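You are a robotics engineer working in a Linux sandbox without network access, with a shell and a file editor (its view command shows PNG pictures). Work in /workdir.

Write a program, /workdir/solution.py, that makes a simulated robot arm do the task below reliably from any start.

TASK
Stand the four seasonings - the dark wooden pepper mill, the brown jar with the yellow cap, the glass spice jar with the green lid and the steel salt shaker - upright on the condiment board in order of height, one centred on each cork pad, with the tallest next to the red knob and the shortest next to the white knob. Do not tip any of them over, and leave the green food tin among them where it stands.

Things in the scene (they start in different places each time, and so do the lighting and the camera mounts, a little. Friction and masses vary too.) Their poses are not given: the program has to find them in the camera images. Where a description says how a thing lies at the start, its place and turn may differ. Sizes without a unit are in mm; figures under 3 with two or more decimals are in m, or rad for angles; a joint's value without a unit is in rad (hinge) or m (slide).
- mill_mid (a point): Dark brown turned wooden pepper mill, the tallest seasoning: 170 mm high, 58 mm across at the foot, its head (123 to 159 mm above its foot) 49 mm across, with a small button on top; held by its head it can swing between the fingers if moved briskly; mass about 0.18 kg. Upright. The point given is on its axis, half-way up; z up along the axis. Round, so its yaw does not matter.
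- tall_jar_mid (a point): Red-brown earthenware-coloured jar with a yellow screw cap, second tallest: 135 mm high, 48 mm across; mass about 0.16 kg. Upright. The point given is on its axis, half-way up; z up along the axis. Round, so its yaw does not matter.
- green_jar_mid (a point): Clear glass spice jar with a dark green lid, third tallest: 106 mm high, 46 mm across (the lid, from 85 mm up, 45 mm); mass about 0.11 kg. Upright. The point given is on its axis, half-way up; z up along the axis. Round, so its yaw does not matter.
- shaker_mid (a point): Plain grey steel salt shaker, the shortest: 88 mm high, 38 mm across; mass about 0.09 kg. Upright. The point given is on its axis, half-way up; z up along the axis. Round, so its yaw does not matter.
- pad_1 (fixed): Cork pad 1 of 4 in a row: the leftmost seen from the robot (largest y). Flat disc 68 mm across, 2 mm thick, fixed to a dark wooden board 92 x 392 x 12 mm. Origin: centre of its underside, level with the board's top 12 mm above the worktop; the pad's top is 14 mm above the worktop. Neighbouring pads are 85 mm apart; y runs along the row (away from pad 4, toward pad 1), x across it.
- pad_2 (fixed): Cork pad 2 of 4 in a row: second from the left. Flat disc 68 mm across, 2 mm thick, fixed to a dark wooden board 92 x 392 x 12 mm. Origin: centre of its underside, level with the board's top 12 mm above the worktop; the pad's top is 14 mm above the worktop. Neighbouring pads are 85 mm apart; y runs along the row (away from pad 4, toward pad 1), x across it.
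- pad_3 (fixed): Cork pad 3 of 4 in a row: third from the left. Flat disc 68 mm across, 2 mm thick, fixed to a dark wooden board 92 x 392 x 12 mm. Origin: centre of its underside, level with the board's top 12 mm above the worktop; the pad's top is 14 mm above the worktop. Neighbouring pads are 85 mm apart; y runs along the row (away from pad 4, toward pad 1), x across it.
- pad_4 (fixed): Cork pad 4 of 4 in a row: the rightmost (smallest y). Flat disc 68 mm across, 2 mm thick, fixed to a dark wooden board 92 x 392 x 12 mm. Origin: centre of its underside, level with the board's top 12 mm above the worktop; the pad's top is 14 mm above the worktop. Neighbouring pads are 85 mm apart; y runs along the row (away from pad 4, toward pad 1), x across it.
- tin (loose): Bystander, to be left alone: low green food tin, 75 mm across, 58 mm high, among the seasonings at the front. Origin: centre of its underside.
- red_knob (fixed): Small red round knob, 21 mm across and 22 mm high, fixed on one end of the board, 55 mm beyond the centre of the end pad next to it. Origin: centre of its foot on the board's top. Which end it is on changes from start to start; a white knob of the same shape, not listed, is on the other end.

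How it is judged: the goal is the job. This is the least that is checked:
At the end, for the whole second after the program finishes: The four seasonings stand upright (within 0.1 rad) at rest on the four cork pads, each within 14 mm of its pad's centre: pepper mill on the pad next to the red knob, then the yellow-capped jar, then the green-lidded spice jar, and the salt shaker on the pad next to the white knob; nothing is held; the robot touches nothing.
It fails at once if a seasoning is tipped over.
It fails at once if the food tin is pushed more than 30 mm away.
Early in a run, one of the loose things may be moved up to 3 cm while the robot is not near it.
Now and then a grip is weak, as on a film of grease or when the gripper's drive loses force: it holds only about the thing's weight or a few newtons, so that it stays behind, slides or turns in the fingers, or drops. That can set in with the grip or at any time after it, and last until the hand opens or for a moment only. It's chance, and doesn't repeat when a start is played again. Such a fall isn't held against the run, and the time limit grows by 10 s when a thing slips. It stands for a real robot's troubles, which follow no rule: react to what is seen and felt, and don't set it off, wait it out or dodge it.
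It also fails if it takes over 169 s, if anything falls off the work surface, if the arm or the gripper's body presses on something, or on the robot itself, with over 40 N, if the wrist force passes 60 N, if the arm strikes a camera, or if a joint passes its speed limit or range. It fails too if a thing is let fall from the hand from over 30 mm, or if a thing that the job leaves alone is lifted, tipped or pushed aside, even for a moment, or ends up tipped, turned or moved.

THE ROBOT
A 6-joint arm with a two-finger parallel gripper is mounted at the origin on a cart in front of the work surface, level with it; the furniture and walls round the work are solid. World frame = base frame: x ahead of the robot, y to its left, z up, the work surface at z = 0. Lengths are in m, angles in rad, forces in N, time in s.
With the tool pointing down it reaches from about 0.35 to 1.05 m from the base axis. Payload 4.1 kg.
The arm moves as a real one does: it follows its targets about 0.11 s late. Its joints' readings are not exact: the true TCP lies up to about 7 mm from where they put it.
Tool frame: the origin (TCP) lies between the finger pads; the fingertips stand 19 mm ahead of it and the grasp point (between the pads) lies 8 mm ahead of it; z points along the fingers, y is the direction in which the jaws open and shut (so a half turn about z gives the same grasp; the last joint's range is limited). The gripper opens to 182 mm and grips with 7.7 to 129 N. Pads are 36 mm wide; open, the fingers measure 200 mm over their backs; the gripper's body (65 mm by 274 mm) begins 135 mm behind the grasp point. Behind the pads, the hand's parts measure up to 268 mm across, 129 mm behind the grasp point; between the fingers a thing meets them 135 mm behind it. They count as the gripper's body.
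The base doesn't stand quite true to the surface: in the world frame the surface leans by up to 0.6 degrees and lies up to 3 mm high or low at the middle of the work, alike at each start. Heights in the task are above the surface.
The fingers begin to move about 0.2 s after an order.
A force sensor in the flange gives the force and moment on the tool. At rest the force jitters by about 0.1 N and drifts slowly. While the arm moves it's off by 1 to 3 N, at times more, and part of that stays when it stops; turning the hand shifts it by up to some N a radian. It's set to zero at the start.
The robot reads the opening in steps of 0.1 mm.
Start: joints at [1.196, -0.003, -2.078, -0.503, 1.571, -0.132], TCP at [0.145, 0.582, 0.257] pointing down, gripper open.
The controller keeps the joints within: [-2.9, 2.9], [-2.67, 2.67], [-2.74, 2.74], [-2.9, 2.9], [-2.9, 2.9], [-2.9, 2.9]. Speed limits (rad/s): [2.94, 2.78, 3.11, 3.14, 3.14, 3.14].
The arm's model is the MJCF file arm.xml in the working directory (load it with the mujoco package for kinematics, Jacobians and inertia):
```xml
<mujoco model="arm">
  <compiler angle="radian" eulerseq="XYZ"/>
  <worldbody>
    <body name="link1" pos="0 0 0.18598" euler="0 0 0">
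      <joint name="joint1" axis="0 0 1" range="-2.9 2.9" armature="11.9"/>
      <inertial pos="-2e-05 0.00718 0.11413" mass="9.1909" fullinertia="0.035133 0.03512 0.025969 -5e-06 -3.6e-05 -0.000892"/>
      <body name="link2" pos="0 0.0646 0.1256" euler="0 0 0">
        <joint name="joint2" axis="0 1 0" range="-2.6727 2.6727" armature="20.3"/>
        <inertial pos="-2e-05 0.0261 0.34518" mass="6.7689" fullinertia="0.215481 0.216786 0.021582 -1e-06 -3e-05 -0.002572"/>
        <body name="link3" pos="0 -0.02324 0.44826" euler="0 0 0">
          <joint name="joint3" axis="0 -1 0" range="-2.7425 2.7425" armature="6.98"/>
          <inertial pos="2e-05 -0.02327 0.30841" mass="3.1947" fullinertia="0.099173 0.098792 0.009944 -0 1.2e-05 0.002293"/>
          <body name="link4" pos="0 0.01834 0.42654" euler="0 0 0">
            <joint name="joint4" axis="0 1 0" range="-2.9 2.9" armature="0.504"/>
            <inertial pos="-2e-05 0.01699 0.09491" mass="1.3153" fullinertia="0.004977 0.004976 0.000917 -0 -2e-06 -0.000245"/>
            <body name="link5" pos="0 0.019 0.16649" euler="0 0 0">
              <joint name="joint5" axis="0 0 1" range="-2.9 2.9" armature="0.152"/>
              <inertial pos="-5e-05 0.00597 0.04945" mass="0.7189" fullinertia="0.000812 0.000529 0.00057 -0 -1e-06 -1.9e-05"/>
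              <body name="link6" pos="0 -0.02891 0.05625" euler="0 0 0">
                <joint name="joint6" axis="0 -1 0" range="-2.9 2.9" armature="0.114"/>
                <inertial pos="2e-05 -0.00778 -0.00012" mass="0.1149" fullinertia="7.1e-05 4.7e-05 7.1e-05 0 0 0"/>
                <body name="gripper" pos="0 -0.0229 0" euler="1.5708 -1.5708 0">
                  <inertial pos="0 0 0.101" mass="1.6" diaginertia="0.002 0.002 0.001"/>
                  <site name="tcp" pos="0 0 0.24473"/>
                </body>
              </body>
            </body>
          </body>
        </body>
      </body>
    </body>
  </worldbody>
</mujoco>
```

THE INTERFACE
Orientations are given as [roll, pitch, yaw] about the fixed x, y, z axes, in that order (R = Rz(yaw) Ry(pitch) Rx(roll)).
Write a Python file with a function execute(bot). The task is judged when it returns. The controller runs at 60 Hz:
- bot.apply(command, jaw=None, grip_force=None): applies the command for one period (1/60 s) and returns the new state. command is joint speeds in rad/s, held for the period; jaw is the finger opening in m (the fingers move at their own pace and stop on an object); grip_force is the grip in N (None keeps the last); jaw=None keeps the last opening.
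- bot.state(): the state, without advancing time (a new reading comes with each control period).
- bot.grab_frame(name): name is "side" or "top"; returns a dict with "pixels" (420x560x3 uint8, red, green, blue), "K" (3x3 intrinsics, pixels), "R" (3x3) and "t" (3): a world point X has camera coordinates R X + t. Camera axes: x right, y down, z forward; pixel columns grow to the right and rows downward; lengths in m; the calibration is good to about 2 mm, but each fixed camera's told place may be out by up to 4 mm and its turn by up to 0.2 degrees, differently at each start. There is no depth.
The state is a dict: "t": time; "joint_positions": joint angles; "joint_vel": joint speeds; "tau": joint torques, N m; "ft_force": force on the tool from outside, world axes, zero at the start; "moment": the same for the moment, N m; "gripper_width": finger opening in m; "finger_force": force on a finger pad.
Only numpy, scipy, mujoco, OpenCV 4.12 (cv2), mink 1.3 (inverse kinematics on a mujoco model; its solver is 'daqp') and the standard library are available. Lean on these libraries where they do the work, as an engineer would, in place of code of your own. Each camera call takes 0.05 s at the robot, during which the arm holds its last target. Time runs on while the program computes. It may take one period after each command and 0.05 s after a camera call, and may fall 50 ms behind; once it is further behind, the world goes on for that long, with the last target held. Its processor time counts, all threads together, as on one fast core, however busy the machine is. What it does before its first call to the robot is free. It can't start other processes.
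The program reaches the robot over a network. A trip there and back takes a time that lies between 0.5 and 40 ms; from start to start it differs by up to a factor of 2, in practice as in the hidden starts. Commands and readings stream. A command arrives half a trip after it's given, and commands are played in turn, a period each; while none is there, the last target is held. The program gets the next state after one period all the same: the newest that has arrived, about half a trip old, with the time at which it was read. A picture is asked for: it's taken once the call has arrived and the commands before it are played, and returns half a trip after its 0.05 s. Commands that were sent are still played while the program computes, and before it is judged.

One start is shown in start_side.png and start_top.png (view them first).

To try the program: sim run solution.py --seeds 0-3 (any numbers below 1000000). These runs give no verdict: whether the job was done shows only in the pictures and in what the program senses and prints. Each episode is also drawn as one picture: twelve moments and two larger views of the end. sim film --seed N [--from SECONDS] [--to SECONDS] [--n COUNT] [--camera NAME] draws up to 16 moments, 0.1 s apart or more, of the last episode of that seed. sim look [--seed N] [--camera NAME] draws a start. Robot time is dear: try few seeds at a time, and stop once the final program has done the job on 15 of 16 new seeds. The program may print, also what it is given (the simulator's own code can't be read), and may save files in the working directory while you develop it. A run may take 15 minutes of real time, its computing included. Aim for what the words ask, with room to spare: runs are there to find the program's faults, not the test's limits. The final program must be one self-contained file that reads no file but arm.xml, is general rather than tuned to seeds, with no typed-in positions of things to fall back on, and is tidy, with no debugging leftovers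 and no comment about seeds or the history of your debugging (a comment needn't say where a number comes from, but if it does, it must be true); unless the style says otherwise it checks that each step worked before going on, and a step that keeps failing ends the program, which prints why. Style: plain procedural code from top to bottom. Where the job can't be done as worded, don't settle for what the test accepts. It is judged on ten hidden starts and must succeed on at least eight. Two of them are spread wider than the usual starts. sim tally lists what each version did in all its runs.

View /workdir/start_side.png

View /workdir/start_top.png

```bash
cd /workdir; ls -la; sim --help; nproc; python -V; python -c "import matplotlib"
```

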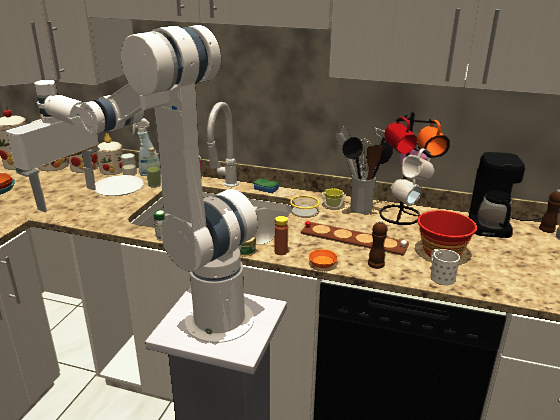

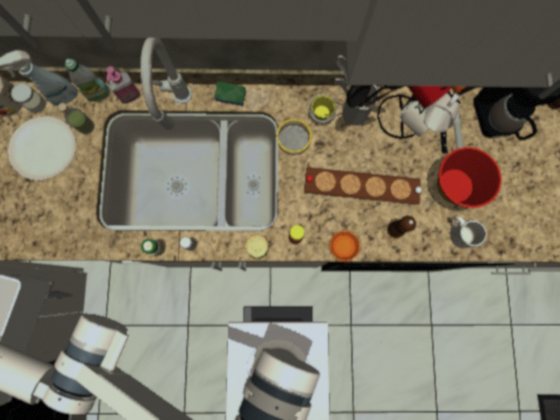

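```text
total 660
drwxr-xr-x  3 agent agent   4096 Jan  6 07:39 .
drwxr-xr-x 23 root  root    4096 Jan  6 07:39 ..
-rw-r--r--  1 agent agent   2097 Jan  1  1970 arm.xml
drwxr-xr-x  2 agent agent   4096 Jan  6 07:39 pics
-rw-r--r--  1 agent agent 354278 Jan  1  1970 start_side.png
-rw-r--r--  1 agent agent 300949 Jan  1  1970 start_top.png
usage: sim [-h] {run,look,film,tally} ...

positional arguments:
  {run,look,film,tally}

options:
  -h, --help            show this help message and exit
4
Python 3.13.15
Traceback (most recent call last):
  File "<string>", line 1, in <module>
    import matplotlib
ModuleNotFoundError: No module named 'matplotlib'
```

```bash
cd /workdir; sim run --help; sim look --help; sim film --help; sim tally; sim look --seed 1; ls pics
```

```text
usage: sim run [-h] [--seeds SEEDS] [--film] program

positional arguments:
  program

options:
  -h, --help     show this help message and exit
  --seeds SEEDS
  --film
usage: sim look [-h] [--seed SEED] [--camera CAMERA]

options:
  -h, --help       show this help message and exit
  --seed SEED
  --camera CAMERA
usage: sim film [-h] [--seed SEED] [--from START] [--to STOP] [--n N]
                [--camera CAMERA]

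options:
  -h, --help       show this help message and exit
  --seed SEED
  --from START
  --to STOP
  --n N
  --camera CAMERA
no runs yet
picture: /workdir/pics/look_1.png
look_1.png
```

```bash
cd /workdir; mkdir -p data; cat > cap.py <<'E'
import numpy as np, pickle, os, time
def execute(bot):
    d={}
    for n in ("side","top"):
        d[n]=[bot.grab_frame(n) for _ in range(3)]
    d['s']=bot.state()
    k=len(os.listdir('data'))
    pickle.dump(d,open('data/start_%d_%d.pkl'%(k,os.getpid()),'wb'))
    np.set_printoptions(precision=4,suppress=True)
    for n in ("side","top"):
        f=d[n][0]; print(n,f['K'].ravel(),f['R'].ravel(),-f['R'].T@f['t'])
    print(d['s'])
E
sim run cap.py --seeds 0-3; ls data pics
```

View /workdir/pics/look_1.png

```text
seed 0: ran (1.61 s)
  peaks (forces smoothed over 0.04 s; joint_speed as a share of its limit): {'wrist_N': 0.03, 'joint_speed': 0.0}
  printed:
    side [532.6432   0.     277.3246   0.     532.6432 215.5986   0.       0.
       1.    ] [ 0.289  -0.9569 -0.0274 -0.4399 -0.1073 -0.8916  0.8503  0.2697 -0.452 ] [-1.1664 -0.5558  0.9614]
    top [415.5463   0.     287.4847   0.     415.5463 209.3148   0.       0.
       1.    ] [ 0.004  -1.     -0.0051 -0.9842 -0.003  -0.177   0.177   0.0057 -0.9842] [ 0.2796 -0.0069  1.3728]
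    {'t': 0.3083, 'joint_positions': array([ 1.1955, -0.003 , -2.0784, -0.5032,  1.5708, -0.1315]), 'joint_vel': array([-0.    , -0.0009, -0.0003,  0.0002,  0.0003, -0.0001]), 'tau': array([ -0.1292, -43.7462,  28.5607,  -6.3937,   0.0028,  -0.0118]), 'ft_force': array([ 0.0818, -0.1162, -0.0288]), 'moment': array([-0.0025, -0.0024,  0.0063]), 'finger_force': 0.0, 'gripper_width': 0.182144}
seed 1: ran (1.61 s)
  peaks (forces smoothed over 0.04 s; joint_speed as a share of its limit): {'wrist_N': 0.03, 'joint_speed': 0.0}
  printed:
    side [532.6432   0.     277.3246   0.     532.6432 215.5986   0.       0.
       1.    ] [ 0.2892 -0.9571 -0.0165 -0.455  -0.1223 -0.8821  0.8422  0.2626 -0.4709] [-1.1488 -0.5508  0.9844]
    top [415.5463   0.     287.4847   0.     415.5463 209.3148   0.       0.
       1.    ] [-0.0192 -0.9998 -0.0025 -0.9881  0.0193 -0.1526  0.1526 -0.0005 -0.9883] [ 0.2818 -0.0183  1.3698]
    {'t': 0.3083, 'joint_positions': array([ 1.1955, -0.003 , -2.0784, -0.5032,  1.5708, -0.1315]), 'joint_vel': array([-0.0007,  0.0004,  0.0003, -0.0002, -0.0005, -0.001 ]), 'tau': array([ -0.1105, -43.7058,  28.6644,  -6.5622,  -0.0064,   0.015 ]), 'ft_force': array([ 0.0213,  0.1444, -0.0393]), 'moment': array([-0.0003, -0.0053, -0.0014]), 'finger_force': 0.0, 'gripper_width': 0.182144}
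seed 2: ran (1.61 s)
  peaks (forces smoothed over 0.04 s; joint_speed as a share of its limit): {'wrist_N': 0.03, 'joint_speed': 0.0}
  printed:
    side [532.6432   0.     277.3246   0.     532.6432 215.5986   0.       0.
       1.    ] [ 0.3048 -0.952  -0.0292 -0.4369 -0.1126 -0.8924  0.8463  0.2848 -0.4502] [-1.1443 -0.5571  0.979 ]
    top [415.5463   0.     287.4847   0.     415.5463 209.3148   0.       0.
       1.    ] [-0.0288 -0.9995 -0.0149 -0.9848  0.0309 -0.1711  0.1714  0.0097 -0.9851] [ 0.2664 -0.0251  1.3965]
    {'t': 0.3083, 'joint_positions': array([ 1.1955, -0.003 , -2.0784, -0.5032,  1.5708, -0.1315]), 'joint_vel': array([ 0.0002, -0.0004,  0.0001,  0.0005, -0.0002, -0.0012]), 'tau': array([ -0.11  , -43.8173,  28.6082,  -6.4182,  -0.0407,   0.0292]), 'ft_force': array([ 0.0369,  0.0543, -0.1201]), 'moment': array([-0.0038, -0.0041, -0.0094]), 'finger_force': 0.0, 'gripper_width': 0.182144}
seed 3: ran (1.61 s)
  peaks (forces smoothed over 0.04 s; joint_speed as a share of its limit): {'wrist_N': 0.03, 'joint_speed': 0.0}
  printed:
    side [532.6432   0.     277.3246   0.     532.6432 215.5986   0.       0.
       1.    ] [ 0.3226 -0.9463  0.0196 -0.4277 -0.1642 -0.8889  0.8444  0.2784 -0.4577] [-1.1667 -0.5604  0.9755]
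    top [415.5463   0.     287.4847   0.     415.5463 209.3148   0.       0.
       1.    ] [-0.0125 -0.9998 -0.0134 -0.9871  0.0144 -0.1595  0.1597  0.0113 -0.9871] [ 0.2819 -0.0256  1.3918]
    {'t': 0.3083, 'joint_positions': array([ 1.1955, -0.003 , -2.0784, -0.5032,  1.5708, -0.1315]), 'joint_vel': array([-0.0001,  0.0009, -0.0002, -0.0003,  0.0006,  0.0001]), 'tau': array([ -0.1313, -43.8529,  28.6687,  -6.4547,  -0.0506,   0.0728]), 'ft_force': array([0.0645, 0.108 , 0.0674]), 'moment': array([-0.0057, -0.0047,  0.0009]), 'finger_force': 0.0, 'gripper_width': 0.182144}
4 run
data:
start_0_911.pkl
start_1_913.pkl
start_2_912.pkl
start_3_909.pkl

pics:
look_1.png
```

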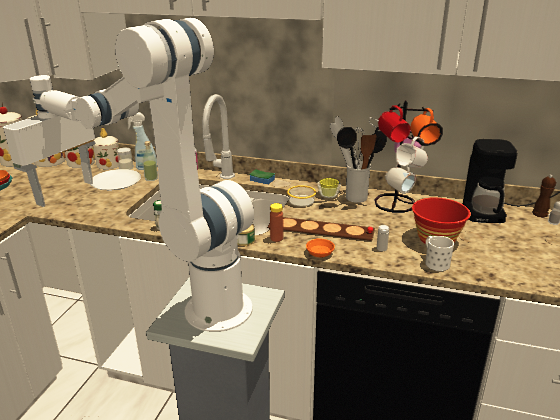

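```bash
cd /workdir; for s in $(seq 0 15); do sim look --seed $s --camera top | tail -1; cp pics/look_$s*.png /tmp/ ; done; ls pics
```

```text
picture: /workdir/pics/look_2.png
picture: /workdir/pics/look_3.png
picture: /workdir/pics/look_4.png
picture: /workdir/pics/look_5.png
picture: /workdir/pics/look_6.png
picture: /workdir/pics/look_7.png
picture: /workdir/pics/look_8.png
picture: /workdir/pics/look_9.png
picture: /workdir/pics/look_10.png
picture: /workdir/pics/look_11.png
picture: /workdir/pics/look_12.png
picture: /workdir/pics/look_13.png
picture: /workdir/pics/look_14.png
picture: /workdir/pics/look_15.png
picture: /workdir/pics/look_16.png
picture: /workdir/pics/look_17.png
look_1.png
look_10.png
look_11.png
look_12.png
look_13.png
look_14.png
look_15.png
look_16.png
look_17.png
look_2.png
look_3.png
look_4.png
look_5.png
look_6.png
look_7.png
look_8.png
look_9.png
cp: cannot stat 'pics/look_0*.png': No such file or directory
```

```bash
cd /workdir; python -c "
import cv2,numpy as np
ims=[cv2.imread('pics/look_%d.png'%i)[70:290,80:520] for i in range(2,18)]
print(cv2.imread('pics/look_2.png').shape)
cv2.imwrite('/tmp/m.png',np.vstack([np.hstack(ims[i*4:i*4+4]) for i in range(4)]))
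import pickle,glob
ims=[]
for f in sorted(glob.glob('data/start*')):
    d=pickle.load(open(f,'rb'))
    print(np.std(d['top'][0]['pixels'].astype(float)-d['top'][1]['pixels']), d['top'][0].keys())
    ims.append(np.hstack([cv2.resize(d['top'][0]['pixels'][130:280,120:460,::-1],None,fx=3,fy=3,interpolation=cv2.INTER_CUBIC),cv2.resize(d['side'][0]['pixels'][160:310,130:450,::-1],None,fx=3,fy=3,interpolation=cv2.INTER_CUBIC)]))
cv2.imwrite('/tmp/m2.png',np.vstack(ims))
"
```

View /tmp/m.png

View /tmp/m2.png

```text
(420, 560, 3)
1.0496419209846504 dict_keys(['pixels', 'K', 'R', 't'])
1.0323584023410852 dict_keys(['pixels', 'K', 'R', 't'])
1.036037552386808 dict_keys(['pixels', 'K', 'R', 't'])
1.0162886720912225 dict_keys(['pixels', 'K', 'R', 't'])
```

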